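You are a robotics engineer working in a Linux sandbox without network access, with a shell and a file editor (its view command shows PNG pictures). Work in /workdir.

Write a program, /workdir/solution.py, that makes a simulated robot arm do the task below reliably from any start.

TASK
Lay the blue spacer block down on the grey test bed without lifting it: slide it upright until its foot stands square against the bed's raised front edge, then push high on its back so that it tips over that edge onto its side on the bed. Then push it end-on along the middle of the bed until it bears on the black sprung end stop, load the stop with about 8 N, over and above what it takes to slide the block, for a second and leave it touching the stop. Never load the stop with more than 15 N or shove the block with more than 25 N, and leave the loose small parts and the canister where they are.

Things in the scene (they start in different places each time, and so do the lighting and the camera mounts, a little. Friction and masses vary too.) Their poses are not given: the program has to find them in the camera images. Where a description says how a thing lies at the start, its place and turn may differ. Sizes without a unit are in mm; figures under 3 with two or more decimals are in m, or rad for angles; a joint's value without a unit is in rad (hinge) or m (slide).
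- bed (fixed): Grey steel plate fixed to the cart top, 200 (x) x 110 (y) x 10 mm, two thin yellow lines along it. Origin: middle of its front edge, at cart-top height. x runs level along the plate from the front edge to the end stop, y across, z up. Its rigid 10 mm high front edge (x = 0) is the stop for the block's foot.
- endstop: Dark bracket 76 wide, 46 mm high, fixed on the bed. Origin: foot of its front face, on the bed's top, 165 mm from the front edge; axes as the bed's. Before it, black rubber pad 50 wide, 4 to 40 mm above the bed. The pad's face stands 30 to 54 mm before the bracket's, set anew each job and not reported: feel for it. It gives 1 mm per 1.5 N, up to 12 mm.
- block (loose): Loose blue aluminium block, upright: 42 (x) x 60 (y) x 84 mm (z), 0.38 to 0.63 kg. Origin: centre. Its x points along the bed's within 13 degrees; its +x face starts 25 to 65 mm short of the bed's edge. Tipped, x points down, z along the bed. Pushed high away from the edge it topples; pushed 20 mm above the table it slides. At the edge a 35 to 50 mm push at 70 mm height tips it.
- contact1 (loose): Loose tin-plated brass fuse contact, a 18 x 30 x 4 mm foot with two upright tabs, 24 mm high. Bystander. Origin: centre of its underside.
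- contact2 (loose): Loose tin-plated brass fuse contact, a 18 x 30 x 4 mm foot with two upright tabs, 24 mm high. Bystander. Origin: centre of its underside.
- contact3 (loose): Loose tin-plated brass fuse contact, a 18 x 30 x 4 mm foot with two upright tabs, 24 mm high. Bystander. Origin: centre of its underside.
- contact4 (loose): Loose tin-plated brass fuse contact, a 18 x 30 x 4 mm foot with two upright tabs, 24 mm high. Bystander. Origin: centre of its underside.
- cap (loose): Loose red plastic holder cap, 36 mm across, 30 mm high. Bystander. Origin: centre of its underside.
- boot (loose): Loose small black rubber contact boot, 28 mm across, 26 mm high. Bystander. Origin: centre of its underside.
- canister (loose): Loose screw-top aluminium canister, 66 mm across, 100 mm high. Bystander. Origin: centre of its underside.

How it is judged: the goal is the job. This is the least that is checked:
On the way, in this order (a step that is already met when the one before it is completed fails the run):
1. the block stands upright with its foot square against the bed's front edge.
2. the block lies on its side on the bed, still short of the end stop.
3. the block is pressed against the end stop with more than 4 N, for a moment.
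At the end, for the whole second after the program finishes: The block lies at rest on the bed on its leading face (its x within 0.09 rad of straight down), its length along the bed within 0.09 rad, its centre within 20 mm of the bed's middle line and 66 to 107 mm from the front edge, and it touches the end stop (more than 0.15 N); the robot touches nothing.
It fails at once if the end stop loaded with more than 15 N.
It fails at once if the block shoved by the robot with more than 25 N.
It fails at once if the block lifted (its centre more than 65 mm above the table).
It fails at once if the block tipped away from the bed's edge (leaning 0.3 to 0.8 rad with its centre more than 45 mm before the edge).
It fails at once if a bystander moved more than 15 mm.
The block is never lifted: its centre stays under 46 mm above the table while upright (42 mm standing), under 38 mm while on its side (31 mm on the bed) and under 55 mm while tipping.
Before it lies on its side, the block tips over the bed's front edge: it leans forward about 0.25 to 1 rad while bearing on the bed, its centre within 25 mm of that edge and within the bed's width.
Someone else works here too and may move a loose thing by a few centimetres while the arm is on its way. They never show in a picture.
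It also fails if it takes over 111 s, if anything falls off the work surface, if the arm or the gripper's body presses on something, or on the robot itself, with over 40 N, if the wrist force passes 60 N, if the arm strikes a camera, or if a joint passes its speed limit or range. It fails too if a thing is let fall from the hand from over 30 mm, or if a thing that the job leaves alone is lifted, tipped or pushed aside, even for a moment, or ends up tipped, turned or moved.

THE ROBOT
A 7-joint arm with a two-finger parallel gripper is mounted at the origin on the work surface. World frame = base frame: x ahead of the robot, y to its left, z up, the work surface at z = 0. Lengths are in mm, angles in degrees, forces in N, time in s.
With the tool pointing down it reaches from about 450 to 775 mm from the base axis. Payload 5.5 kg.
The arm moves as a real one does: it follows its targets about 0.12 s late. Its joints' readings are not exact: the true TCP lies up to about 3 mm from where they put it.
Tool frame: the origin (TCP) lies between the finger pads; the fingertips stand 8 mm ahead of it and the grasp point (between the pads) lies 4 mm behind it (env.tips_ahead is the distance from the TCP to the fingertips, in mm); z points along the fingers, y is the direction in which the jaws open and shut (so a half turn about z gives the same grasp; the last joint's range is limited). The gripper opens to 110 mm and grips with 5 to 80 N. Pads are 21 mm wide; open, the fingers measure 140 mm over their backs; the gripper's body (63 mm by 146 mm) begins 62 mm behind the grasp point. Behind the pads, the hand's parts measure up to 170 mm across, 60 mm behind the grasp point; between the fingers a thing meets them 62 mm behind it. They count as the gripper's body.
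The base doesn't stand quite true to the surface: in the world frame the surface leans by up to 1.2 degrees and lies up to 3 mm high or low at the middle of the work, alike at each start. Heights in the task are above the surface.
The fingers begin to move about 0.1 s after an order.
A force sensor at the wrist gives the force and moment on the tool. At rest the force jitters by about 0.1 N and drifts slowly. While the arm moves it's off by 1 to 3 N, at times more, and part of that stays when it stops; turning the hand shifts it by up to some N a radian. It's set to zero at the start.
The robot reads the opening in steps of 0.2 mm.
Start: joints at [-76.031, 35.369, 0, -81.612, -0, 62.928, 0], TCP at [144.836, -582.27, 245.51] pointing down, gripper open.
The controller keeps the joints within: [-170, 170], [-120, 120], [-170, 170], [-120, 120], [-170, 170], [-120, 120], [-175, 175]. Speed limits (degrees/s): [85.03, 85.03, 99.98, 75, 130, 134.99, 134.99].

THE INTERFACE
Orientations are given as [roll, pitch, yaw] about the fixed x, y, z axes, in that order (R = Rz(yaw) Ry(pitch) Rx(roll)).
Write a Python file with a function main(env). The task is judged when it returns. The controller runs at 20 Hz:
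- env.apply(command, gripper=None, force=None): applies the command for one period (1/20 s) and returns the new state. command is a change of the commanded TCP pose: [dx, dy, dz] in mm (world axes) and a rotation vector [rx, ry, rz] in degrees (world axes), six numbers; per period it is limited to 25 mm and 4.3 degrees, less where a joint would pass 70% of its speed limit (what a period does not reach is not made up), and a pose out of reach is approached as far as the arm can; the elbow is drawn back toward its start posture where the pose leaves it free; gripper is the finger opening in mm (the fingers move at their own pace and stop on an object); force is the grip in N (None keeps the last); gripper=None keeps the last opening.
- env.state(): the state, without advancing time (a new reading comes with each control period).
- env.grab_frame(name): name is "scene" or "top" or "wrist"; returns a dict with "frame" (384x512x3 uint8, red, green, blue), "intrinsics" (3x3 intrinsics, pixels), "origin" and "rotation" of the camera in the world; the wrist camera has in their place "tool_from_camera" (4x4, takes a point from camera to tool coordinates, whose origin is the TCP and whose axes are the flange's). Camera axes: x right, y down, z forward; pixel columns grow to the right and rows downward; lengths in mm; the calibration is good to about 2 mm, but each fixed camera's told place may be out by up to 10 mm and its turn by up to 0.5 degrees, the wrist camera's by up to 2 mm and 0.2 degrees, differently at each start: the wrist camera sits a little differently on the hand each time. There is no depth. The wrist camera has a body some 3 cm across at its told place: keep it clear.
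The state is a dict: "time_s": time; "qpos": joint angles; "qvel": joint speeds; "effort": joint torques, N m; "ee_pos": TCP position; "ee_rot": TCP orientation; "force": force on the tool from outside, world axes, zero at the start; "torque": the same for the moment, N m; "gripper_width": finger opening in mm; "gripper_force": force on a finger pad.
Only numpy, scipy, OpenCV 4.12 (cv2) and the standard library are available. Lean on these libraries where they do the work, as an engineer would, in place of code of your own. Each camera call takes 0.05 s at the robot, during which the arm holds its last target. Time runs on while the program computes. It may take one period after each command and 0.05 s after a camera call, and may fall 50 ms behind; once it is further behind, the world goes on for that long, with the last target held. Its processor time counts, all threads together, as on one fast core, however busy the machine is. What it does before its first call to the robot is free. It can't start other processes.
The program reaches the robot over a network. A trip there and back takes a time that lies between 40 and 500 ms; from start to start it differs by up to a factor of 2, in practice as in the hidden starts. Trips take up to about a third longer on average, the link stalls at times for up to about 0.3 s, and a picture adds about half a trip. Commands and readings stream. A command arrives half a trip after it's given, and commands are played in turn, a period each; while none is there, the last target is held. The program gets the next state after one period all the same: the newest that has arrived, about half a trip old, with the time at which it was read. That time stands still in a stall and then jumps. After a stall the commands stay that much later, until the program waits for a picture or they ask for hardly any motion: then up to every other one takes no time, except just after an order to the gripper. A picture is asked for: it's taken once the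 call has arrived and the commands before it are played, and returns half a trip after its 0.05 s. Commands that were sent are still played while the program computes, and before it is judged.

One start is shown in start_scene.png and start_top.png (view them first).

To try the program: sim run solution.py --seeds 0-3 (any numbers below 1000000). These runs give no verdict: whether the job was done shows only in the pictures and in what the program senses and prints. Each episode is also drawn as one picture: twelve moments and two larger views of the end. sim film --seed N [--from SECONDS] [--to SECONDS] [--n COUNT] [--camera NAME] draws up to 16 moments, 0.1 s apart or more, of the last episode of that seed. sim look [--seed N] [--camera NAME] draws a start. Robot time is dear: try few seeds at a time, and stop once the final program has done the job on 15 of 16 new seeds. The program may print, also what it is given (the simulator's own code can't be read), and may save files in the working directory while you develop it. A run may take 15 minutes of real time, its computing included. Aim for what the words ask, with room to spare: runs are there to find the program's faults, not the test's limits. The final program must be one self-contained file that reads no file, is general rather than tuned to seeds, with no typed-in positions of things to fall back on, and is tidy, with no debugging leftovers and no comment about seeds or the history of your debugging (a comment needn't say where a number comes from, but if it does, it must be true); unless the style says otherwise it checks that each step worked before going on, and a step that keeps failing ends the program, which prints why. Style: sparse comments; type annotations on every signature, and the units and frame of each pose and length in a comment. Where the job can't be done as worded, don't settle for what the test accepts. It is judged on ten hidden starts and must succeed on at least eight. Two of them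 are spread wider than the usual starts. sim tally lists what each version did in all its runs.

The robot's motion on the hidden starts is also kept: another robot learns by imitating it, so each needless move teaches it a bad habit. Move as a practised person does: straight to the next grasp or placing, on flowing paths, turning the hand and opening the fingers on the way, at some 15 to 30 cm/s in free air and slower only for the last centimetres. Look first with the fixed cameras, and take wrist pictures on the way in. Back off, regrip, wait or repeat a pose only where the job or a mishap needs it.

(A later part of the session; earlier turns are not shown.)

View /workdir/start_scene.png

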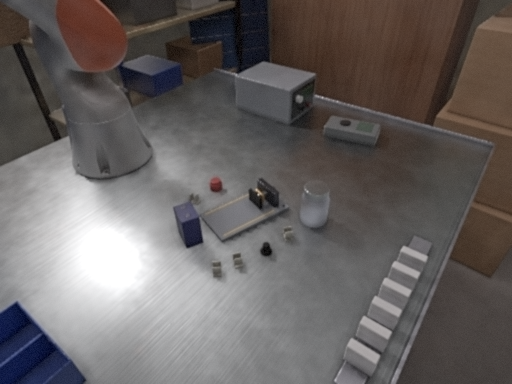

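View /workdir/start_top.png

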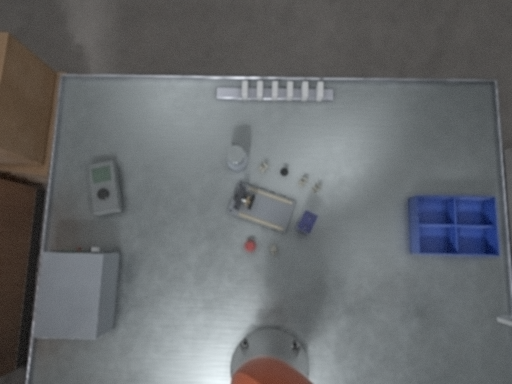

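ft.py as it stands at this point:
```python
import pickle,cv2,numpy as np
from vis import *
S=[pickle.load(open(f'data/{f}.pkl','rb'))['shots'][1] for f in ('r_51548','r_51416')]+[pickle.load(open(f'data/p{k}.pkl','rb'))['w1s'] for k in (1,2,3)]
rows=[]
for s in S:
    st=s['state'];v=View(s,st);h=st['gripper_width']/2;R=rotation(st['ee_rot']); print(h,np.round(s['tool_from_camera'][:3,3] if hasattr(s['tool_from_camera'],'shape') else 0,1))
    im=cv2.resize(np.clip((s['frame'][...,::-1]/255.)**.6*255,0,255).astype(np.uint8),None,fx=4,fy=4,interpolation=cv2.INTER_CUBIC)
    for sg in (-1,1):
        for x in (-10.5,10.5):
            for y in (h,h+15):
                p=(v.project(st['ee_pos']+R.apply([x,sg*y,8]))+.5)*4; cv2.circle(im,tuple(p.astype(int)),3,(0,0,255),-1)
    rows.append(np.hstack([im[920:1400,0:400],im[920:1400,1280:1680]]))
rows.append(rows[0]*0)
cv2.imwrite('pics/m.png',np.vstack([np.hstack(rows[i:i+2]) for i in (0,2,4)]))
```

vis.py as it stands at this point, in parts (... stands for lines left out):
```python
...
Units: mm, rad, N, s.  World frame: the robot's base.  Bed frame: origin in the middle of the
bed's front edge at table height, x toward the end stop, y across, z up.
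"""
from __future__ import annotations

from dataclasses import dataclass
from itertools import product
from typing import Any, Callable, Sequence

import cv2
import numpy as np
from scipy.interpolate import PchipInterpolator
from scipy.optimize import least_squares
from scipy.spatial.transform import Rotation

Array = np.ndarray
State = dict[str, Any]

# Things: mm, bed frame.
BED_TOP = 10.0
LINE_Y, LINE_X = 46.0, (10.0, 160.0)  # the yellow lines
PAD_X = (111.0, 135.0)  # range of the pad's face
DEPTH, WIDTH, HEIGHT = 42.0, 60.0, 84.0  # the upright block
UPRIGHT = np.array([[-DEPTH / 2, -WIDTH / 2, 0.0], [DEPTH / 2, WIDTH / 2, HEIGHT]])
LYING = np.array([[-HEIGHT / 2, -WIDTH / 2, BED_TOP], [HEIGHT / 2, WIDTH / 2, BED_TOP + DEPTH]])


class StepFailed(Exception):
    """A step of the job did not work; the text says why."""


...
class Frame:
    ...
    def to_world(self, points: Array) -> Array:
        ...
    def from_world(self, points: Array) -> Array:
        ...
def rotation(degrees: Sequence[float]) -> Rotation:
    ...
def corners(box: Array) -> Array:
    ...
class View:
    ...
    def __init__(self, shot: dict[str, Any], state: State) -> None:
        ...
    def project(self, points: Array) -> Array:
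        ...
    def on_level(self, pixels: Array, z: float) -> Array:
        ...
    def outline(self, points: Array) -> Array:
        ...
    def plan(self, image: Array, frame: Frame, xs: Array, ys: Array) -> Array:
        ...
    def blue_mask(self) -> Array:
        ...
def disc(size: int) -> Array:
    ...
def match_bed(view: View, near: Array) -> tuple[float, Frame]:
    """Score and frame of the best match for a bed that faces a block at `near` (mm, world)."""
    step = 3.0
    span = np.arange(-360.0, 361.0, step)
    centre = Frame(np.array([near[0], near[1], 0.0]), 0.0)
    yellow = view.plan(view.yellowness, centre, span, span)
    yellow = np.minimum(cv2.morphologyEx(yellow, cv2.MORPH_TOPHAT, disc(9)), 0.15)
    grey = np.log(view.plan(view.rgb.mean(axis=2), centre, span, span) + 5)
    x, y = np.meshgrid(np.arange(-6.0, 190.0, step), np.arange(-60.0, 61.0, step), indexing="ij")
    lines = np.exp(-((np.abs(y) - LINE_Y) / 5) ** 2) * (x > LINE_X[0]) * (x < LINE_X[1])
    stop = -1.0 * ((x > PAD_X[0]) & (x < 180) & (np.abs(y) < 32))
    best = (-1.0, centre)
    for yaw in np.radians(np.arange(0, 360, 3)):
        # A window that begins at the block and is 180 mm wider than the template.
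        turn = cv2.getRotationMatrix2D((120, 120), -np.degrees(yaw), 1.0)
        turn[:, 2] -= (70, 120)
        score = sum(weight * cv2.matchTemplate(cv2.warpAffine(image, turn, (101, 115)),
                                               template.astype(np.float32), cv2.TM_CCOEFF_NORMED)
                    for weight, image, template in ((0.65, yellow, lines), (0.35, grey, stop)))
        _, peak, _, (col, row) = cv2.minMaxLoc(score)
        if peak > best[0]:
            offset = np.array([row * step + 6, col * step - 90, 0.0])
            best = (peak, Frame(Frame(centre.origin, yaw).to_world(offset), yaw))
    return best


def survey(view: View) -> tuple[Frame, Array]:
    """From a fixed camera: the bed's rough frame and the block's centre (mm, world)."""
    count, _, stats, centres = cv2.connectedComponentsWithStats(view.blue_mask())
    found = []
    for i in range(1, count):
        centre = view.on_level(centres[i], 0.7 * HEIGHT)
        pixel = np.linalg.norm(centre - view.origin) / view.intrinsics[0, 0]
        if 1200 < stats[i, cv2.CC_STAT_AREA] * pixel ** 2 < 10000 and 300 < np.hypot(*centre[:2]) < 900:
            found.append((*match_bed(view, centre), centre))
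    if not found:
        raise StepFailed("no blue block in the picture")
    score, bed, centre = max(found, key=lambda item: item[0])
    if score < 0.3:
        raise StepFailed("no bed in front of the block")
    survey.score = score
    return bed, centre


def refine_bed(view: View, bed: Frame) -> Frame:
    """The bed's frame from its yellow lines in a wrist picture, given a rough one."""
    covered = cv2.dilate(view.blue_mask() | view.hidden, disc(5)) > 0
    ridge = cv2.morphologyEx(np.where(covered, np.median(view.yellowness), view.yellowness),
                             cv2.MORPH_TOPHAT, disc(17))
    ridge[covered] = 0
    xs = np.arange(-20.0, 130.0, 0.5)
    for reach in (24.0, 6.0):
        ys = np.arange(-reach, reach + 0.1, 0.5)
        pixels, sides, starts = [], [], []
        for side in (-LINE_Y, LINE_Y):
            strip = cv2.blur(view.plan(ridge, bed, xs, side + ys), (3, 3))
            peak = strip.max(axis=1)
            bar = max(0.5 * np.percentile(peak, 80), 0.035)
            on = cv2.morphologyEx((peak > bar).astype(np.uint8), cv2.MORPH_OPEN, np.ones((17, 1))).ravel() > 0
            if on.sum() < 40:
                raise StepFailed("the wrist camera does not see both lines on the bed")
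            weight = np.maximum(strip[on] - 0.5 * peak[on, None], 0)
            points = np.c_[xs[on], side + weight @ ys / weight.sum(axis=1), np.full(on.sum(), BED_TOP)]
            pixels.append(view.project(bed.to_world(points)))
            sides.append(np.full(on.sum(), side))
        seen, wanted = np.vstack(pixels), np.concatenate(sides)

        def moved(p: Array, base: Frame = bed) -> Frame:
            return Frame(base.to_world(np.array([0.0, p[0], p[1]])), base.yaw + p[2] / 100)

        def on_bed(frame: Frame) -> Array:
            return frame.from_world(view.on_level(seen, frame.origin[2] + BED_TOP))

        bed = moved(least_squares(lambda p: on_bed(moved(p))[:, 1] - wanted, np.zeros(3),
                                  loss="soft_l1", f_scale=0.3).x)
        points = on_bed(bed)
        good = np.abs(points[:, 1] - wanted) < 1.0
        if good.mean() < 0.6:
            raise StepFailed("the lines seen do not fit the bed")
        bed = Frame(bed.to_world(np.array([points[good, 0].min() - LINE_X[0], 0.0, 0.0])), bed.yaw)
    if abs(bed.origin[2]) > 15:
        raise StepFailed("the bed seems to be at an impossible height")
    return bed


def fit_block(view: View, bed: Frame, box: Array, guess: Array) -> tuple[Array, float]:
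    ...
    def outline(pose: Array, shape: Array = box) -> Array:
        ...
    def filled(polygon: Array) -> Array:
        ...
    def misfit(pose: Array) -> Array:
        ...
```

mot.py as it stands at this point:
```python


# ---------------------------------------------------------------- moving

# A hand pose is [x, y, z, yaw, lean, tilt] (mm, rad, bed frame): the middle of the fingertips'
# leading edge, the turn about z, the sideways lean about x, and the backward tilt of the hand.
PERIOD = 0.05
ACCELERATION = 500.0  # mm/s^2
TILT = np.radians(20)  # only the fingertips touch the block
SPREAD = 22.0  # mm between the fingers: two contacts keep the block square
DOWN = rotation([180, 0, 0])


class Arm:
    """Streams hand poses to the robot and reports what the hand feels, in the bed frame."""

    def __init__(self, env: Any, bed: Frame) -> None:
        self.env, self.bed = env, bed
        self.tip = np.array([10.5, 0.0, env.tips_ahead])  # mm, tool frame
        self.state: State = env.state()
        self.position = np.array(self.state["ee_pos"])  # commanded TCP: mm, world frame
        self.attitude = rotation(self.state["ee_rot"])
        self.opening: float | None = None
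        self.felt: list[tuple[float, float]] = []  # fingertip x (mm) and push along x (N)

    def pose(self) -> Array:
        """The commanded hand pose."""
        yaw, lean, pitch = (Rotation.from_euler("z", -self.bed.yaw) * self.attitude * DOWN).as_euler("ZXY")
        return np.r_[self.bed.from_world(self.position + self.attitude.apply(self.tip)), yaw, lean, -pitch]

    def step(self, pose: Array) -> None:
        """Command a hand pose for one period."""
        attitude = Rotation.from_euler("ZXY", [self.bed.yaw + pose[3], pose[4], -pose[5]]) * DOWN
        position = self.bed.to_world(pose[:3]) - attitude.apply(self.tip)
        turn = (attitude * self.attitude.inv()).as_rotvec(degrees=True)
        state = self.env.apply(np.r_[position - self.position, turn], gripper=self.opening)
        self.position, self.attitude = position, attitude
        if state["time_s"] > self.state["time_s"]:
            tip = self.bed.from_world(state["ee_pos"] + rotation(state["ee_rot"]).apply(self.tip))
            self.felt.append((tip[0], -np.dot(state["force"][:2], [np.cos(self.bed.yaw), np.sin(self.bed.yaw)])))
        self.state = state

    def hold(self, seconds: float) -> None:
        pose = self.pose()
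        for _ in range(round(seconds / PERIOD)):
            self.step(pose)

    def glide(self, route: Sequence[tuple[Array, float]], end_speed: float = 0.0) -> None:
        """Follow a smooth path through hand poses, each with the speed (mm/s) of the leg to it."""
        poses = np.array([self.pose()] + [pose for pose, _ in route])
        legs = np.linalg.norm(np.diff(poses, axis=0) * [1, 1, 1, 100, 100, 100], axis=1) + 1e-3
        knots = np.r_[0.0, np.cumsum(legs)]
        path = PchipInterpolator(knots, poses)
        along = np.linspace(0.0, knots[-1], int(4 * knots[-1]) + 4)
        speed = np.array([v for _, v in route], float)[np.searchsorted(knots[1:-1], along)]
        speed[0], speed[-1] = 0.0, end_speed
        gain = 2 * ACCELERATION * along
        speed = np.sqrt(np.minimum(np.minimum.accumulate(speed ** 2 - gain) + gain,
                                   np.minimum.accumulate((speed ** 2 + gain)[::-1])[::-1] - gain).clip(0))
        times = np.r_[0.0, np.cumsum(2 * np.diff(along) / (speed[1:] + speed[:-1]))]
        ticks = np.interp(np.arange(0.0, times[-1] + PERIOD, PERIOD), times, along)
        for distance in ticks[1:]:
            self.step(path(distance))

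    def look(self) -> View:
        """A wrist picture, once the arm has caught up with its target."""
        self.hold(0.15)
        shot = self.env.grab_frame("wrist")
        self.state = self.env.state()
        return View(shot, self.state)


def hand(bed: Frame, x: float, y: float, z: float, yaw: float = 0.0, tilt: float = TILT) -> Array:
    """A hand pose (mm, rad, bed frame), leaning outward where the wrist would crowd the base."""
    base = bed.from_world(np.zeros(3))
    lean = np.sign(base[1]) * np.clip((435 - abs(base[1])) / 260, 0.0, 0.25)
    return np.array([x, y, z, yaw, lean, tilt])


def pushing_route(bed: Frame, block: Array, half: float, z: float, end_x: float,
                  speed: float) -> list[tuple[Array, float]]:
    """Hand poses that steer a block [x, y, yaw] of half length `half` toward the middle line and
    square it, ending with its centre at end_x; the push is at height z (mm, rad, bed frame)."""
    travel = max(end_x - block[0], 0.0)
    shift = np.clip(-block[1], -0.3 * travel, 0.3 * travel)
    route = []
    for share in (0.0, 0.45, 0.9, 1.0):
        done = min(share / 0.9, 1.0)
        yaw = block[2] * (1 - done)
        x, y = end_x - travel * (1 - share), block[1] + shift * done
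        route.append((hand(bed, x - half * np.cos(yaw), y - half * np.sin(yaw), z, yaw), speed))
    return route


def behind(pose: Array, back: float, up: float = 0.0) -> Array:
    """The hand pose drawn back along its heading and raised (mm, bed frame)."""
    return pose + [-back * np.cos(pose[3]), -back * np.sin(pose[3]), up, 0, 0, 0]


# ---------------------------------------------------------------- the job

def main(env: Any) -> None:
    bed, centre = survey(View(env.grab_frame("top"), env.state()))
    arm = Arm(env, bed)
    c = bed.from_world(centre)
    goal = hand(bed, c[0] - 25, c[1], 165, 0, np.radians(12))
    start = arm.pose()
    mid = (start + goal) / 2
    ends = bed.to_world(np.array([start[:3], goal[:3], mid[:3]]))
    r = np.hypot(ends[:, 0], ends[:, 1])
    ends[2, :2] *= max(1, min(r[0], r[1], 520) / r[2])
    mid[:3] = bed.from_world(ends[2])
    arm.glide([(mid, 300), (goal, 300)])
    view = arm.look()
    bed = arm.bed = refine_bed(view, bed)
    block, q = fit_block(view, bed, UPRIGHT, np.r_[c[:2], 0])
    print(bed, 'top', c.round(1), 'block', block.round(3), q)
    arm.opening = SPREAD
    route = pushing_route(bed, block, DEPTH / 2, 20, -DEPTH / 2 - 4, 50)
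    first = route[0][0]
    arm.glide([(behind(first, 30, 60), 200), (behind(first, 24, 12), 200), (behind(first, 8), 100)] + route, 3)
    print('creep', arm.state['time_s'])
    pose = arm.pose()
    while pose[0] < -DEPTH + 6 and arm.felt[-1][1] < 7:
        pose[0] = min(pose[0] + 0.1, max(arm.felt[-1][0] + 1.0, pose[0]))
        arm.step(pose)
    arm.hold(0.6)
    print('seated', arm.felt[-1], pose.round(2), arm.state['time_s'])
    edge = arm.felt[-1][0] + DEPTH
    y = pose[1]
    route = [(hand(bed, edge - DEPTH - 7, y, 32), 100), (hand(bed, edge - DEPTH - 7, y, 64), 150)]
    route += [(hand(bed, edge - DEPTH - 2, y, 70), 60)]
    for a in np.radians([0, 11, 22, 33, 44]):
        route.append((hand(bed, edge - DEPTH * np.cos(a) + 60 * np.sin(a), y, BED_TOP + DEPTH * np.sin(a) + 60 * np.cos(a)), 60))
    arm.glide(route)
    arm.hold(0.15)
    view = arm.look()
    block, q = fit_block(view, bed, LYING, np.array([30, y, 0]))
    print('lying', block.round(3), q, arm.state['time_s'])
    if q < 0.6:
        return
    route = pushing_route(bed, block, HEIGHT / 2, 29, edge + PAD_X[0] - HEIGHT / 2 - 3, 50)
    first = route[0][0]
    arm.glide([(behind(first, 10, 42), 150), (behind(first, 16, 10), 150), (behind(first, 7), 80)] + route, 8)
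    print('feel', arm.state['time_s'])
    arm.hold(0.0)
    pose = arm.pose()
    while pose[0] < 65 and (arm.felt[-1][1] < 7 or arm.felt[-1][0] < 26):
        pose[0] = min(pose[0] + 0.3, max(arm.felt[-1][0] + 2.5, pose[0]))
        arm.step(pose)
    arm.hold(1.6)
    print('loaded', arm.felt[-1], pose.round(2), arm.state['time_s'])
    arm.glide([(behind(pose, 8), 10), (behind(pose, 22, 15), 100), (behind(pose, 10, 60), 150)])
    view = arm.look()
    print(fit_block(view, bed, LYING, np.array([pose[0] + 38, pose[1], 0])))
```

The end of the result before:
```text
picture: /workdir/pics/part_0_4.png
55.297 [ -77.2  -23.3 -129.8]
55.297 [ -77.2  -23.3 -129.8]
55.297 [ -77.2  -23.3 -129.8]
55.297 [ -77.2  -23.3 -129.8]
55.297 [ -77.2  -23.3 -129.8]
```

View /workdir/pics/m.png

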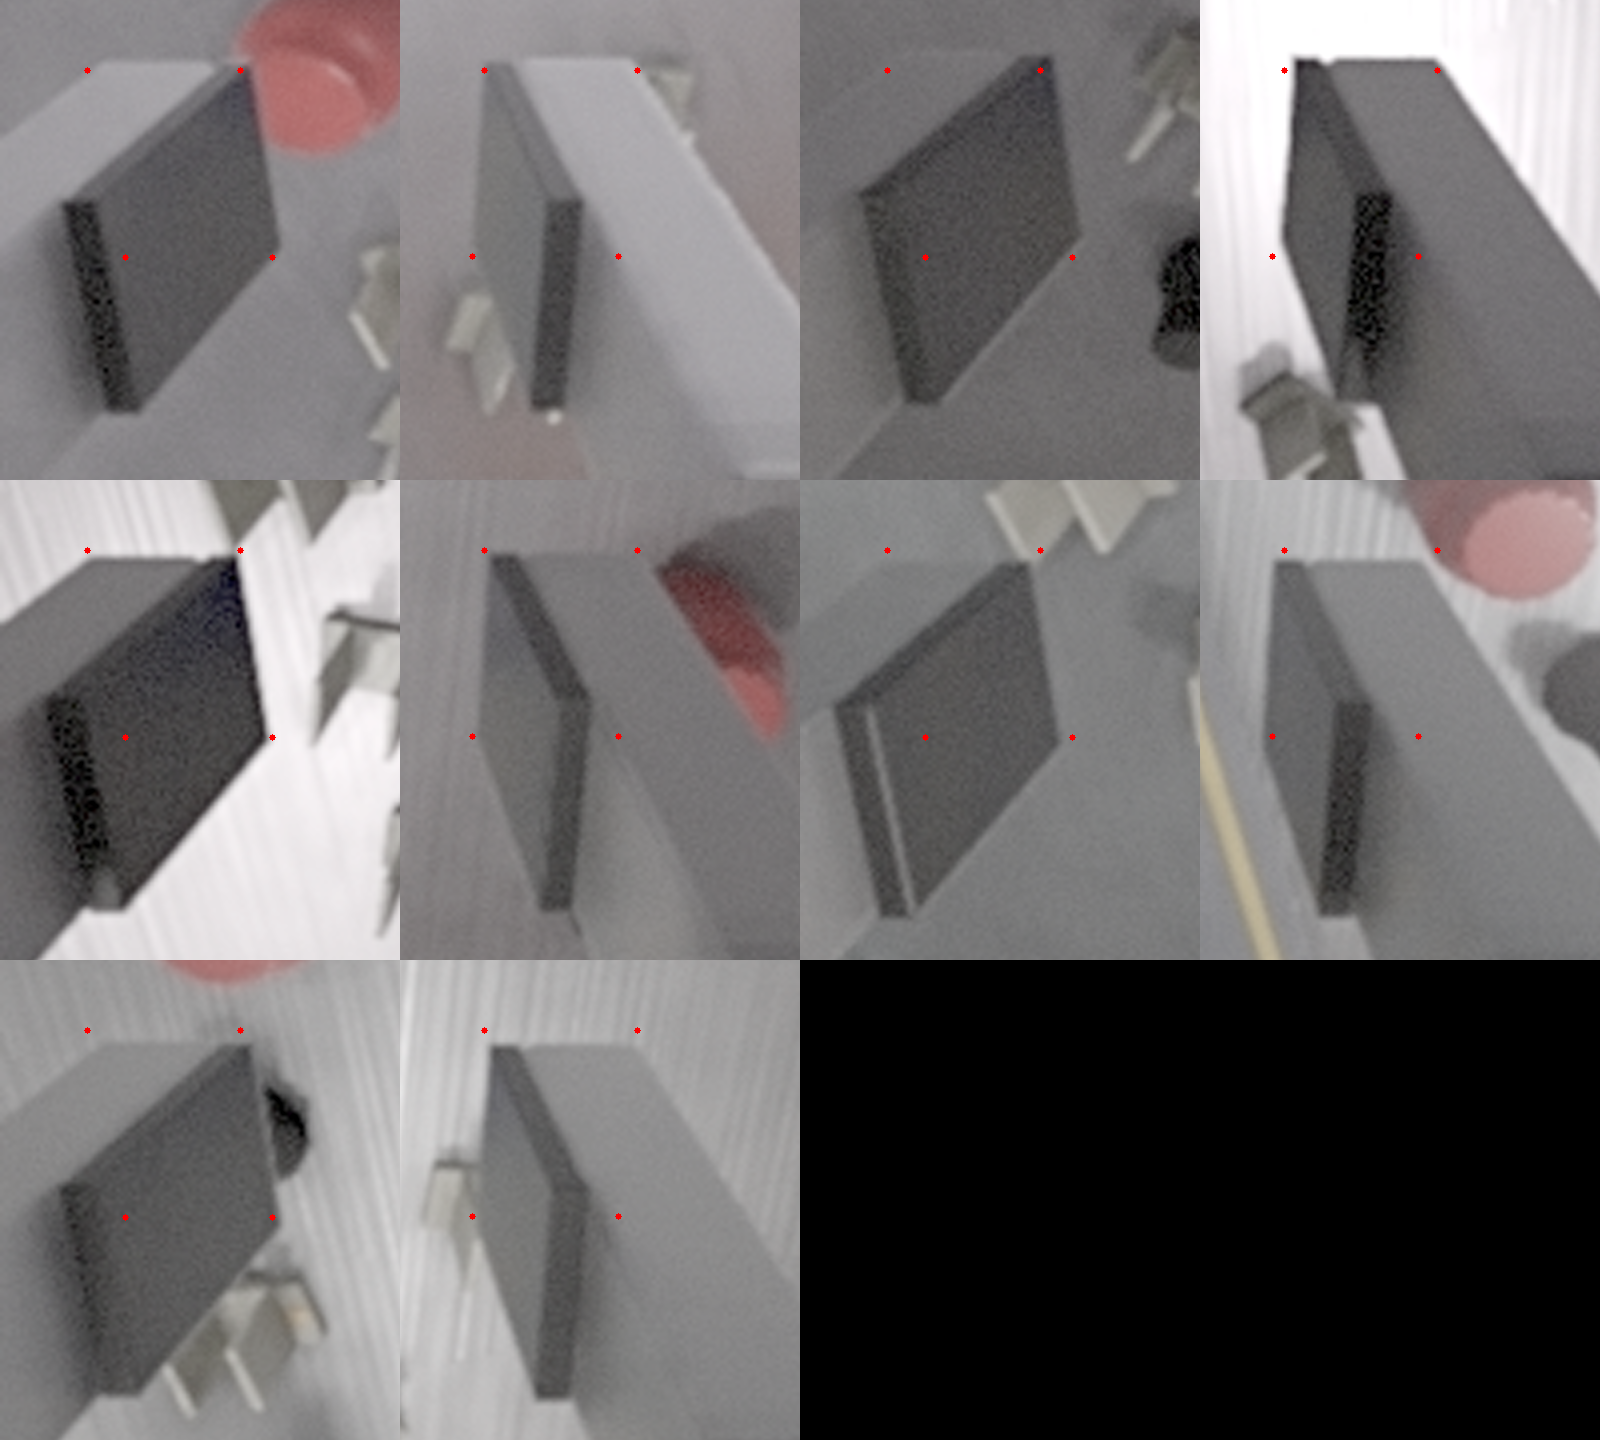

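```bash
cd /workdir; cat > ft.py <<'E'
import pickle,cv2,numpy as np,vis
from vis import *
np.set_printoptions(suppress=True,precision=2)
rows=[]
for f in ('r_51548','r_51416'):
    d=pickle.load(open(f'data/{f}.pkl','rb')); bed=Frame(*d['bed'])
    for ly in (45,46):
        vis.LINE_Y=ly
        for i in (1,2,3):
            s=d['shots'][i]
            try: b=refine_bed(View(s,s['state']),bed); print(f,ly,i,bed.from_world(b.origin),np.degrees(b.yaw-bed.yaw).round(2))
            except StepFailed as e: print(e)
    row=[]
    for i in (1,2,3):
        s=d['shots'][i];v=View(s,s['state']); xs=np.arange(-30,170,.25);ys=np.arange(-70,70,.25)
        im=v.plan(s['frame'][...,::-1].copy(),bed,xs,ys); im=((im/255.)**.7*255).astype(np.uint8)
        for y in (-55,-46,46,55): im[::8,int((y+70)*4)]=(0,0,255)
        for x in (0,10,160): im[int((x+30)*4),::8]=(0,0,255)
        row.append(im)
    rows.append(np.hstack(row))
cv2.imwrite('pics/m.png',np.vstack(rows))
E
python3 ft.py
```

View /workdir/pics/m.png

View /workdir/pics/part_0_4.png

```text
r_51548 45 1 [-4.72  0.73  6.02] 0.0
the wrist camera does not see both lines on the bed
r_51548 45 3 [-3.93  1.81  6.04] -0.03
r_51548 46 1 [-0.  0.  0.] -0.0
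the wrist camera does not see both lines on the bed
r_51548 46 3 [-1.76  1.33  2.21] -0.02
r_51416 45 1 [-5.15  0.49  6.01] 0.0
the wrist camera does not see both lines on the bed
r_51416 45 3 [-3.89  2.03  6.13] -0.03
r_51416 46 1 [ 0. -0. -0.] -0.0
the wrist camera does not see both lines on the bed
r_51416 46 3 [-1.48  1.56  2.31] -0.04
```

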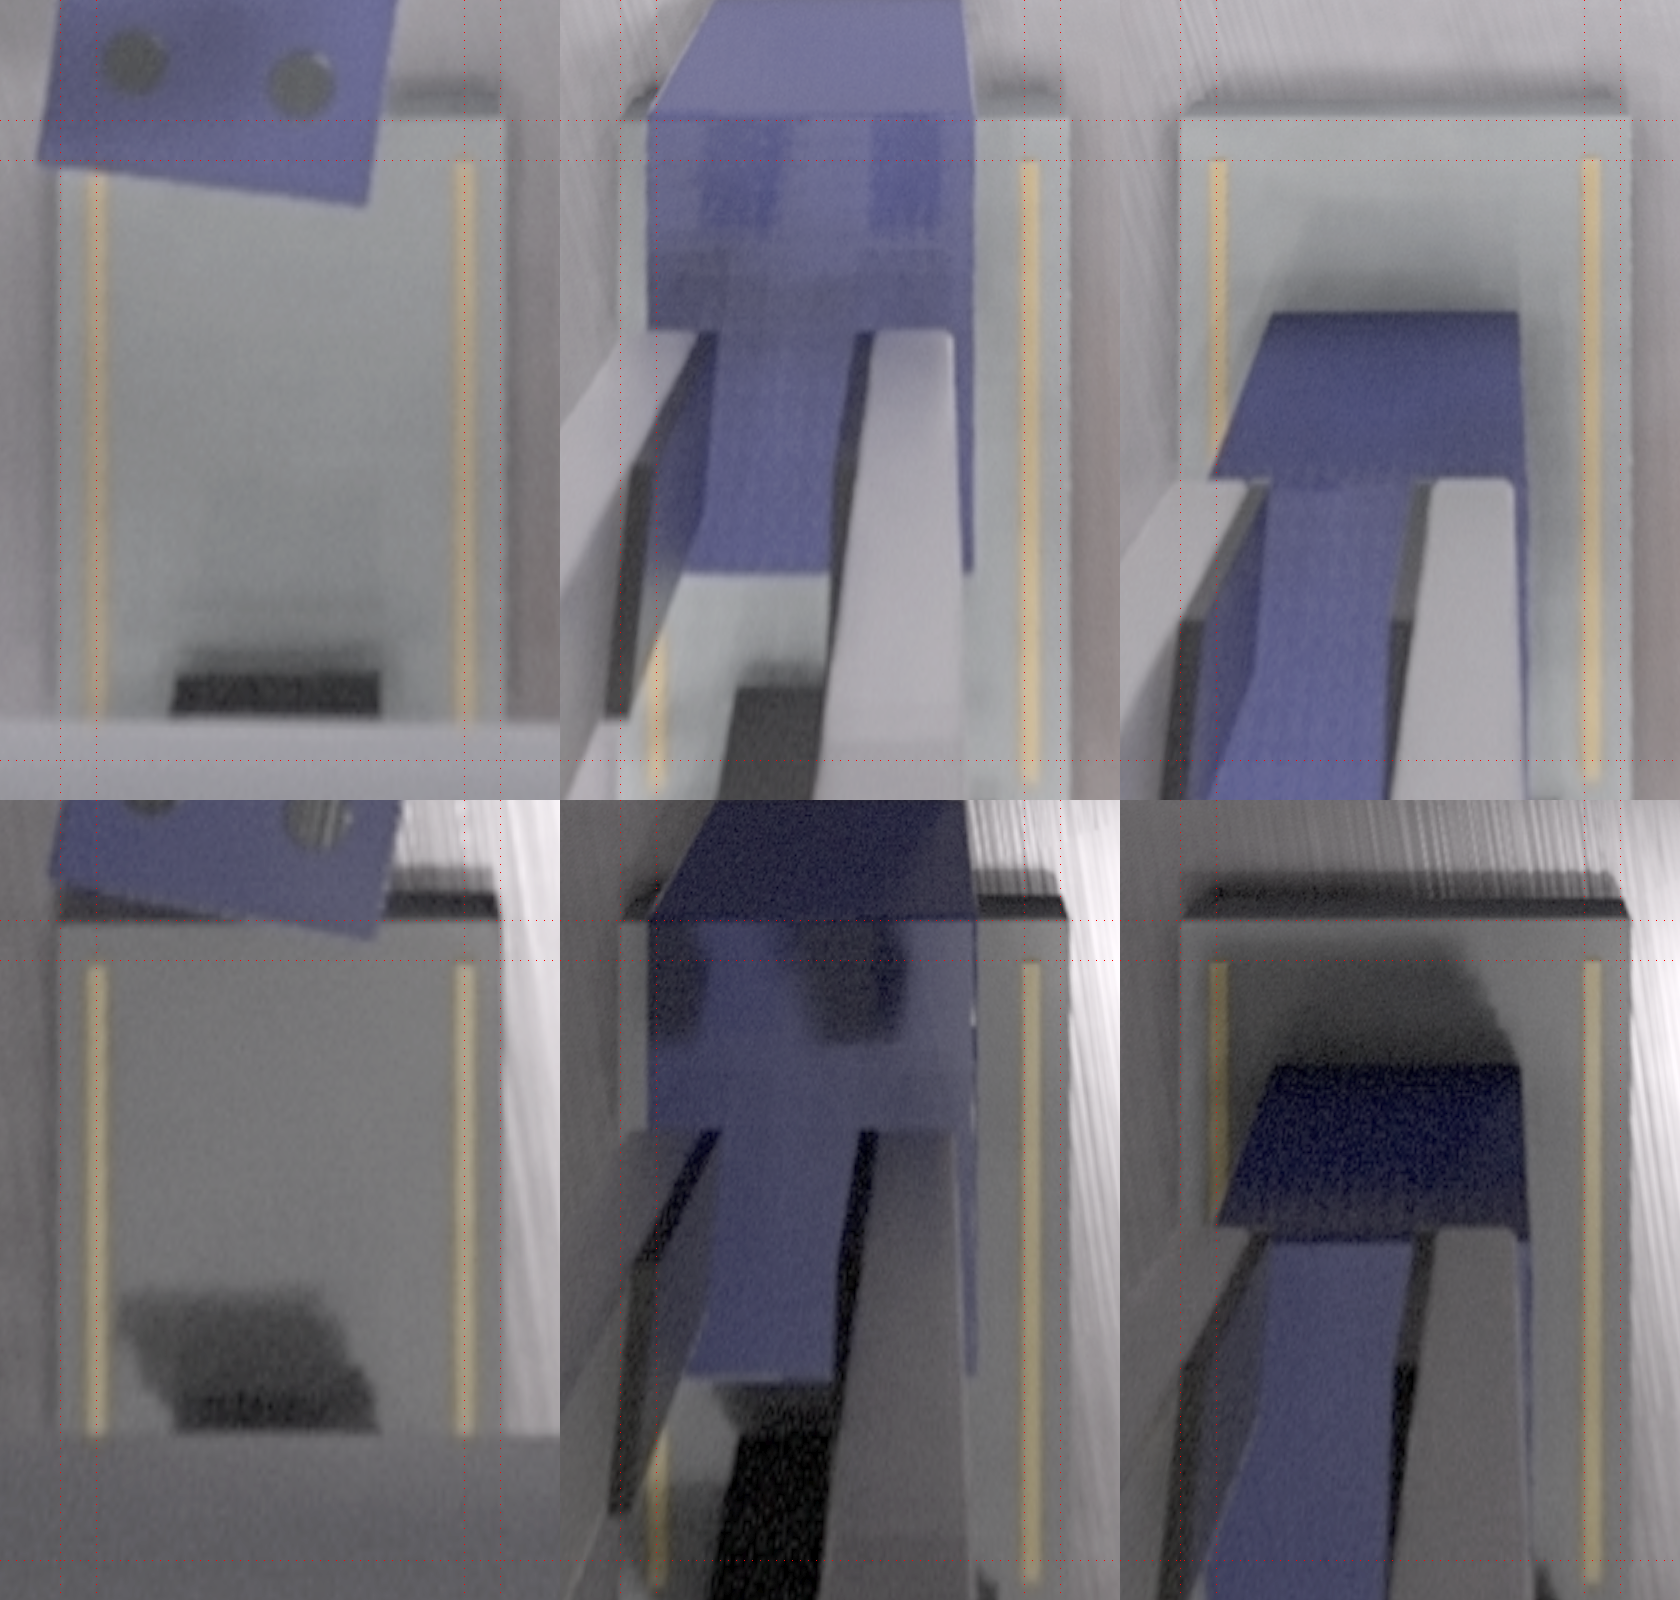

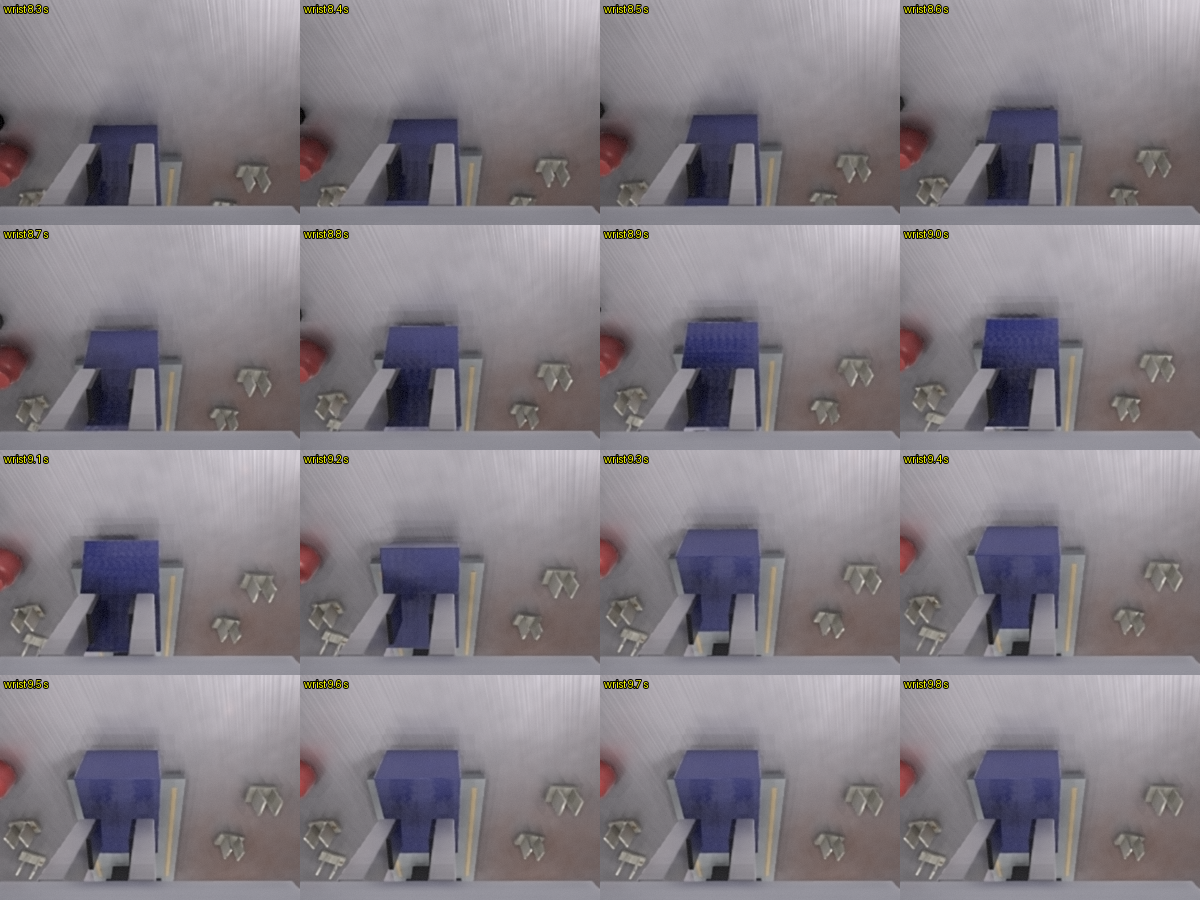

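```bash
cd /workdir; python3 - <<'E'
import pickle,numpy as np
d=pickle.load(open('data/r_51548.pkl','rb'))
print([(round(s['time_s'],2),round(s['gripper_width'])) for c,s in d['log'] if 3.3<s['time_s']<5.2][::2])
s=open('vis.py').read()
s=s.replace('LINE_Y, LINE_X = 46.0, (10.0, 160.0)','LINE_Y, LINE_X = 45.4, (11.0, 165.0)')
s=s.replace('from typing import Any, Callable, Sequence','from typing import Any, Sequence').replace('from scipy.interpolate import PchipInterpolator\n','').replace('from scipy.optimize import least_squares\n','from scipy.ndimage import convolve1d\nfrom scipy.optimize import least_squares\n')
s=s.replace('    survey.score = score\n','')
s=s.replace("PAD_X = (111.0, 135.0)  # range of the pad's face\n","PAD_X = (111.0, 135.0)  # range of the pad's face\nPAD_RATE = 1.5  # N/mm\nLOAD = 8.0  # N\n")
s=s.replace("pixels, sides, starts = [], [], []","pixels, sides = [], []")
s=s.replace('''    if abs(bed.origin[2]) > 15:''','''    clear = [not view.plan(covered.astype(np.uint8), bed, LINE_X[0] + np.arange(-4.0, 2.0), np.array([side])).any()
             and points[good & (wanted == side), 0].min(initial=np.inf) < points[good, 0].min() + 2
             for side in (-LINE_Y, LINE_Y)]
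    if not any(clear):
        raise StepFailed("the front ends of the bed's lines are hidden")
    if abs(bed.origin[2]) > 15:''')
s=s.replace('''        # A window that begins at the block and is 180 mm wider than the template.
''','''        # The window lets the bed's edge lie 6 to 153 mm ahead of the block and 90 mm to either side.
''')
open('vis.py','w').write(s)
E
cat > mot.py <<'E'


# ---------------------------------------------------------------- moving

# A hand pose is [x, y, z, yaw, lean, tilt] (mm, rad, bed frame): the middle of the fingertips'
# leading edge, the turn about z, the sideways lean about x, and the backward tilt of the hand.
Route = list[tuple[Array, float]]  # hand poses, each with the speed (mm/s) of the leg to it
PERIOD = 0.05  # s
TILT = np.radians(20)  # so that only the fingertips touch the block
OPEN, SPREAD = 110.0, 22.0  # mm between the fingers; two contacts keep the block square
DOWN = rotation([180, 0, 0])


class Arm:
    """Streams hand poses to the robot and records what the hand feels, in the bed frame."""

    def __init__(self, env: Any, bed: Frame) -> None:
        self.env, self.bed = env, bed
        self.tip = np.array([10.5, 0.0, env.tips_ahead])  # mm, tool frame
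        self.state: State = env.state()
        self.position = np.array(self.state["ee_pos"])  # commanded TCP: mm, world frame
        self.attitude = rotation(self.state["ee_rot"])
        self.opening = OPEN
        self.felt = np.empty((0, 2))  # rows of fingertip x (mm) and push along x (N)

    def pose(self) -> Array:
        """The commanded hand pose."""
        yaw, lean, pitch = (Rotation.from_euler("z", -self.bed.yaw) * self.attitude * DOWN).as_euler("ZXY")
        return np.r_[self.bed.from_world(self.position + self.attitude.apply(self.tip)), yaw, lean, -pitch]

    def step(self, pose: Array) -> None:
        """Command a hand pose for one period."""
        attitude = Rotation.from_euler("ZXY", [self.bed.yaw + pose[3], pose[4], -pose[5]]) * DOWN
        position = self.bed.to_world(pose[:3]) - attitude.apply(self.tip)
        turn = (attitude * self.attitude.inv()).as_rotvec(degrees=True)
        state = self.env.apply(np.r_[position - self.position, turn], gripper=self.opening)
        if state["time_s"] > self.state["time_s"]:
            tip = self.bed.from_world(state["ee_pos"] + rotation(state["ee_rot"]).apply(self.tip))
            push = -np.dot(state["force"][:2], [np.cos(self.bed.yaw), np.sin(self.bed.yaw)])
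            self.felt = np.vstack([self.felt, [tip[0], push]])
        self.position, self.attitude, self.state = position, attitude, state

    def hold(self, seconds: float) -> None:
        pose = self.pose()
        for _ in range(round(seconds / PERIOD)):
            self.step(pose)

    def glide(self, route: Route, blend: float = 0.3, limit: float = np.inf) -> bool:
        """Follow the route, rounding its corners, start and end over `blend` seconds.
        Stops and returns False if the push along x passes `limit` (N)."""
        poses = np.array([self.pose()] + [pose for pose, _ in route])
        legs = np.linalg.norm(np.diff(poses, axis=0) * [1, 1, 1, 60, 60, 60], axis=1)
        times = np.r_[0.0, np.cumsum(legs / [speed for _, speed in route] + 1e-6)]
        half = round(blend / PERIOD / 2)
        ticks = PERIOD * np.arange(1 - half, np.ceil(times[-1] / PERIOD) + half + 1)
        path = np.column_stack([np.interp(ticks, times, column) for column in poses.T])
        window = np.hanning(2 * half + 3)[1:-1]
        for pose in convolve1d(path, window / window.sum(), axis=0, mode="nearest"):
            self.step(pose)
            if len(self.felt) and self.felt[-1, 1] > limit:
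                return False
        return True

    def extra_push(self, start: float, end: float) -> Array:
        """The last pushes felt, less the usual push while the fingertips went from x = start to
        end (N; mm, bed frame)."""
        x, push = self.felt.T
        sliding = push[(x > start) & (x < end)]
        return push[-3:] - np.median(sliding if len(sliding) else push)

    def look(self) -> View:
        """A wrist picture, once the arm has caught up with its target."""
        self.hold(0.1)
        shot = self.env.grab_frame("wrist")
        self.state = self.env.state()
        if np.linalg.norm(self.state["ee_pos"] - self.position) > 3.0:  # the controller cut a move short
            self.position, self.attitude = np.array(self.state["ee_pos"]), rotation(self.state["ee_rot"])
        return View(shot, self.state)


def hand(bed: Frame, x: float, y: float, z: float, yaw: float = 0.0, tilt: float = TILT) -> Array:
    """A hand pose (mm, rad, bed frame), leaning outward where the wrist would crowd the base."""
    base = bed.from_world(np.zeros(3))[1] - y
    lean = np.sign(base) * np.clip((435 - abs(base)) / 260, 0.0, 0.25)
    return np.array([x, y, z, yaw, lean, tilt])


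def behind(pose: Array, back: float, up: float = 0.0) -> Array:
    """The hand pose drawn back along its heading and raised (mm, bed frame)."""
    return pose + [-back * np.cos(pose[3]), -back * np.sin(pose[3]), up, 0, 0, 0]


def pushing_route(bed: Frame, block: Array, half: float, z: float, end_x: float) -> Route:
    """Push a block [x, y, yaw] of half length `half` at height z until its centre is at end_x,
    squaring it and steering it toward the middle line (mm, rad, bed frame)."""
    travel = max(end_x - block[0], 0.0)
    shift = np.clip(-block[1], -0.33 * travel, 0.33 * travel)
    route = []
    for share, steered in ((0.0, 0.0), (0.9, 1.0), (1.0, 1.0)):
        x, y, yaw = end_x - travel * (1 - share), block[1] + shift * steered, block[2] * (1 - steered)
        route.append((hand(bed, x - half * np.cos(yaw), y - half * np.sin(yaw), z, yaw), 60.0))
    return route


# ---------------------------------------------------------------- the job

TRIES = 3
GOOD_FIT = 0.75


def viewpoint(bed: Frame, block: Array, high: bool = False) -> Array:
    """The hand pose from which the wrist camera sees a block at [x, y] (mm, bed frame) and the bed."""
    if high:
        return hand(bed, block[0], block[1] + 10, 215, tilt=np.radians(8))
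    return hand(bed, block[0] - 28, block[1] + 8, 155, tilt=np.radians(12))


def approach(arm: Arm, goal: Array) -> None:
    """Swing round the robot's base to a hand pose."""
    start = arm.pose()
    radii = np.linalg.norm(arm.bed.to_world(np.array([start[:3], goal[:3]]))[:, :2], axis=1)
    route = []
    for pose in np.linspace(start, goal, 9)[1:]:
        point = arm.bed.to_world(pose[:3])
        point[:2] *= max(1.0, min(*radii, 500.0) / np.hypot(*point[:2]))
        route.append((np.r_[arm.bed.from_world(point), pose[3:]], 290.0))
    arm.glide(route, blend=0.7)


def rise_to_look(arm: Arm, block: Array) -> None:
    """Withdraw upward to a wide view of a block at [x, y] (mm, bed frame)."""
    pose = arm.pose()
    arm.glide([(behind(pose, 8, 10), 80.0), (behind(pose, 12, max(120 - pose[2], 15)), 200.0)])
    arm.opening = OPEN
    arm.glide([(viewpoint(arm.bed, block, high=True), 200.0)])


def find_block(arm: Arm, guess: Array, with_bed: bool = False) -> tuple[Array, bool]:
    """Look for the block near [x, y, yaw] (mm, rad, bed frame), and for the bed if asked.
    Returns the block's pose and whether it lies on its side."""
    problem = ""
    for attempt in range(TRIES):
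        if attempt:
            rise_to_look(arm, guess + [0, 25 * (attempt - 1), 0])
        view = arm.look()
        try:
            if with_bed:
                arm.bed = refine_bed(view, arm.bed)
        except StepFailed as error:
            problem = str(error)
            continue
        upright, upright_fit = fit_block(view, arm.bed, UPRIGHT, np.r_[min(guess[0], -DEPTH / 2), guess[1:]])
        lying, lying_fit = fit_block(view, arm.bed, LYING, np.r_[max(guess[0], 10.0), guess[1:]])
        print('fit', upright.round(2), round(upright_fit, 2), lying.round(2), round(lying_fit, 2), arm.state['time_s'])  #DEV
        if lying[0] > -15 and lying_fit > max(GOOD_FIT, upright_fit * (upright[0] < -15)):
            return lying, True
        if upright[0] < -15 and upright_fit > GOOD_FIT:
            return upright, False
        problem = "the block is neither upright before the bed nor lying on it"
    raise StepFailed(problem)


def slide_to_edge(arm: Arm, block: Array) -> float | None:
    """Slide the upright block at [x, y, yaw] (mm, rad, bed frame) against the bed's edge.
    Returns the x at which the edge was felt, or None if it was not."""
    margin, lead = 3.0, 0.9  # mm; the edge is rigid, so the target stays just ahead of the readings
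    arm.opening = SPREAD
    route = pushing_route(arm.bed, block, DEPTH / 2, 20.0, -DEPTH / 2 - margin)
    touch = route[0][0]
    arm.felt = arm.felt[-1:]
    if not arm.glide([(behind(touch, 20, 75), 170.0), (behind(touch, 20, 8), 150.0),
                      (behind(touch, 8), 90.0)] + route, limit=14.0):
        return None
    pose = arm.pose()
    free = pose[0]
    while pose[0] < -DEPTH + 7:
        x = arm.felt[-1, 0]
        if x > free - 3 and arm.extra_push(free - 15, free - 1)[-2:].min() > 4.0:
            return x + DEPTH
        pose[0] += np.clip(0.5 * (max(x, free) + lead - pose[0]), 0.015, 0.15)
        arm.step(pose)
    return None


def tip_over(arm: Arm, edge: float) -> None:
    """Push high on the block's back, along the arc of its turn about the edge at x (mm, bed frame)."""
    y, above = arm.pose()[1], 60.0
    route = [(hand(arm.bed, edge - DEPTH - 6, y, 28), 80.0), (hand(arm.bed, edge - DEPTH - 7, y, 62), 130.0)]
    for angle in np.radians(np.arange(0, 45, 11)):
        sin, cos = np.sin(angle), np.cos(angle)
        route.append((hand(arm.bed, edge - DEPTH * cos + above * sin, y, BED_TOP + DEPTH * sin + above * cos), 60.0))
    arm.glide(route, limit=20.0)


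def lay_down(arm: Arm, guess: Array) -> tuple[Array, float]:
    """Get the block near [x, y, yaw] onto its side on the bed.
    Returns its pose and the x at which the edge was felt (mm, rad, bed frame)."""
    block, lying = find_block(arm, guess, with_bed=True)
    if lying:
        raise StepFailed("the block does not stand upright at the start")
    for _ in range(TRIES):
        edge = slide_to_edge(arm, block)
        print('edge', edge, arm.state['time_s'])  #DEV
        guess = np.array([-DEPTH / 2, arm.pose()[1], 0.0])
        if edge is None:
            guess[0] = arm.pose()[0] + DEPTH / 2
            rise_to_look(arm, guess)
        else:
            tip_over(arm, edge)
        block, lying = find_block(arm, guess)
        if lying:
            return block, edge or 0.0
        if edge is not None:
            rise_to_look(arm, block)
    raise StepFailed("the block would not stand against the edge and tip over it")


def load_stop(arm: Arm, block: Array, edge: float) -> float:
    """Push the lying block at [x, y, yaw] into the end stop and hold the load.
    Returns the fingertips' x at the pad's first touch (mm, rad, bed frame)."""
    squeeze = LOAD / PAD_RATE + 0.8  # mm, with the arm's own give
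    arm.opening = SPREAD
    free = edge + PAD_X[0] - HEIGHT - 1.0
    route = pushing_route(arm.bed, block, HEIGHT / 2, BED_TOP + 19.0, max(free + HEIGHT / 2, block[0] - 3))
    touch = route[0][0]
    arm.felt = arm.felt[-1:]
    if not arm.glide([(behind(touch, 15, 45), 170.0), (behind(touch, 17, 6), 150.0),
                      (behind(touch, 7), 90.0)] + route, limit=14.0):
        raise StepFailed("the block jams on its way along the bed")
    pose = arm.pose()
    free, loaded_since = pose[0], np.inf
    # The target never runs more than the wanted squeeze past a place known to be free of the pad,
    # so late readings cannot overload the stop.
    for _ in range(round(20 / PERIOD)):
        x = arm.felt[-1, 0]
        load = arm.extra_push(x - 22, x - 7)
        contact = np.mean(arm.felt[-3:, 0] - load.clip(0) / PAD_RATE)
        if contact > edge + PAD_X[1] - HEIGHT + 5:
            raise StepFailed("the end stop was not felt where it must be")
        remaining = max(contact, free) + squeeze - pose[0]
        if np.isinf(loaded_since):
            pose[0] += np.clip(0.4 * remaining, 0.0, 0.65)
            if load.mean() > LOAD - 0.8 and remaining < 0.3:
                loaded_since = arm.state["time_s"]
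        elif arm.state["time_s"] > loaded_since + 1.0:
            print(f"End stop loaded with {load.mean():.1f} N over the sliding force.")
            return contact
        arm.step(pose)
    raise StepFailed("the load on the end stop was not reached")


def release(arm: Arm, contact: float) -> None:
    """Let the pad push the block back slowly, so that they stay in touch, and lift the hand away.
    `contact` is the fingertips' x at the pad's first touch (mm, bed frame)."""
    pose = arm.pose()
    back = pose[0] - contact
    arm.glide([(behind(pose, back + 1.5), 10.0), (behind(pose, back + 8, 12), 80.0),
               (behind(pose, back + 8, 62), 170.0)])


def do_job(env: Any) -> None:
    try:
        bed, centre = survey(View(env.grab_frame("top"), env.state()))
    except StepFailed:
        bed, centre = survey(View(env.grab_frame("scene"), env.state()))
    arm = Arm(env, bed)
    guess = np.r_[bed.from_world(centre)[:2], 0.0]
    print('top', guess, bed)  #DEV
    approach(arm, viewpoint(bed, guess))
    block, edge = lay_down(arm, guess)
    for _ in range(TRIES):
        contact = load_stop(arm, block, edge)
        print('contact', contact, 'pad', contact - edge + HEIGHT, arm.bed)  #DEV
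        release(arm, contact)
        at_stop = contact - edge + HEIGHT / 2
        block, lying = find_block(arm, np.array([at_stop, arm.pose()[1], 0.0]))
        if not lying or abs(block[1]) > 20:
            break
        if block[0] > at_stop - 4 and abs(block[2]) < 0.09:
            return
    raise StepFailed("the block does not lie square against the end stop in the middle of the bed")


def main(env: Any) -> None:
    try:
        do_job(env)
        print("Done: the block lies on the bed against the end stop.")
    except StepFailed as error:
        print(f"Stopped: {error}.")
E
cat vis.py mot.py rec.py > dev.py; sim run dev.py --seeds 6-9
```

```text
[(3.48, 111), (3.58, 111), (3.67, 111), (3.77, 93), (3.88, 55), (3.97, 28), (3.97, 28), (4.17, 22), (4.28, 22), (4.38, 22), (4.47, 22), (4.58, 22), (4.67, 22), (4.77, 22), (4.88, 22), (4.97, 22), (5.07, 22), (5.17, 22)]
seed 6: ran (20.09 s, 0.06 s of it while the program computed)
  peaks (forces smoothed over 0.04 s; joint_speed as a share of its limit): {'wrist_N': 10.17, 'joint_speed': 0.31}
  printed:
    top [-6.00000000e+01  9.36650834e-15  0.00000000e+00] Frame(origin=array([638.58929031,  50.76920118,   0.        ]), yaw=np.float64(1.4660765716752369))
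    fit [-48.86   3.99  -0.07] 0.98 [-32.32   3.29  -0.04] 0.84 4.15
    edge 0.455530249044763 8.35
    fit [-6.98  0.01 -0.01] 0.89 [11.02  1.84  0.03] 0.97 10.7
    End stop loaded with 8.4 N over the sliding force.
    contact 44.202683597724075 pad 127.74715334867932 Frame(origin=array([643.47236179,  42.37882752,   2.76457704]), yaw=np.float64(1.4739595016506934))
    fit [-31.59   0.41   0.  ] 0.0 [88.81 -0.35 -0.  ] 0.98 18.675
    Done: the block lies on the bed against the end stop.
    data/r_64347.pkl
seed 7: ran (21.71 s, 0.12 s of it while the program computed)
  peaks (forces smoothed over 0.04 s; joint_speed as a share of its limit): {'wrist_N': 12.89, 'joint_speed': 0.35}
  printed:
    top [-81.   6.   0.] Frame(origin=array([560.43284238, 123.81397431,   0.        ]), yaw=np.float64(1.361356816555577))
    fit [-73.77  10.44   0.15] 0.93 [-36.17   4.23   0.06] 0.72 4.125
    edge 0.043685127387142586 8.6167
    fit [-4.18  0.6   0.02] 0.9 [12.    1.69  0.03] 0.98 10.9917
    End stop loaded with 8.5 N over the sliding force.
    contact 47.372535716944576 pad 131.32885058955742 Frame(origin=array([565.67450553, 119.36021862,   1.44419569]), yaw=np.float64(1.3726475797020925))
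    fit [-2.863e+01  1.880e+00  2.000e-02] 0.0 [9.146e+01 9.500e-01 1.000e-02] 0.98 20.2917
    Done: the block lies on the bed against the end stop.
    data/r_56567.pkl
seed 8: ran (21.52 s, 0.15 s of it while the program computed)
  peaks (forces smoothed over 0.04 s; joint_speed as a share of its limit): {'wrist_N': 9.28, 'joint_speed': 0.45}
  printed:
    top [-6.60000000e+01 -7.77300085e-15  0.00000000e+00] Frame(origin=array([654.03152229, -37.64232575,   0.        ]), yaw=np.float64(1.7802358370342162))
    fit [-5.33e+01 -2.15e+00 -5.00e-02] 0.99 [-3.502e+01 -2.120e+00 -2.000e-02] 0.84 4.3
    edge -0.32384800632337374 8.6083
    fit [-2.8  -0.03 -0.01] 0.9 [13.07  0.16 -0.  ] 0.99 11.0167
    End stop loaded with 7.8 N over the sliding force.
    contact 50.26761514605712 pad 134.5914631523805 Frame(origin=array([656.52414344, -43.16692801,   1.40432274]), yaw=np.float64(1.7633428342246458))
    fit [-25.52  21.87  -0.  ] 0.0 [94.89 -0.16  0.  ] 0.99 20.0
    Done: the block lies on the bed against the end stop.
    data/r_65652.pkl
seed 9: ran (18.72 s, 0.19 s of it while the program computed)
  peaks (forces smoothed over 0.04 s; joint_speed as a share of its limit): {'wrist_N': 9.92, 'joint_speed': 0.38}
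  printed:
    top [-60.  12.   0.] Frame(origin=array([491.22823463,  64.01695522,   0.        ]), yaw=np.float64(1.7802358370342162))
    fit [-57.74  11.59   0.1 ] 0.76 [-34.93   5.36  -0.  ] 0.71 3.8
    edge -0.2962998667277006 7.625
    fit [-2.3  -3.69 -0.02] 0.85 [ 1.366e+01 -1.260e+00 -1.000e-02] 0.92 9.8917
    End stop loaded with 8.5 N over the sliding force.
    contact 42.113064288596426 pad 126.40936415532413 Frame(origin=array([480.43697741,  60.80501698,  -0.77050362]), yaw=np.float64(1.7586276578631044))
    fit [-3.295e+01  1.288e+01 -2.000e-02] 0.0 [ 8.791e+01 -8.500e-01 -2.000e-02] 0.94 17.275
    Done: the block lies on the bed against the end stop.
    data/r_48043.pkl
seed 6 drawn, picture: /workdir/pics/film_10_6.png
seed 7 drawn, picture: /workdir/pics/film_10_7.png
seed 8 drawn, picture: /workdir/pics/film_10_8.png
seed 9 drawn, picture: /workdir/pics/film_10_9.png
4 run
```

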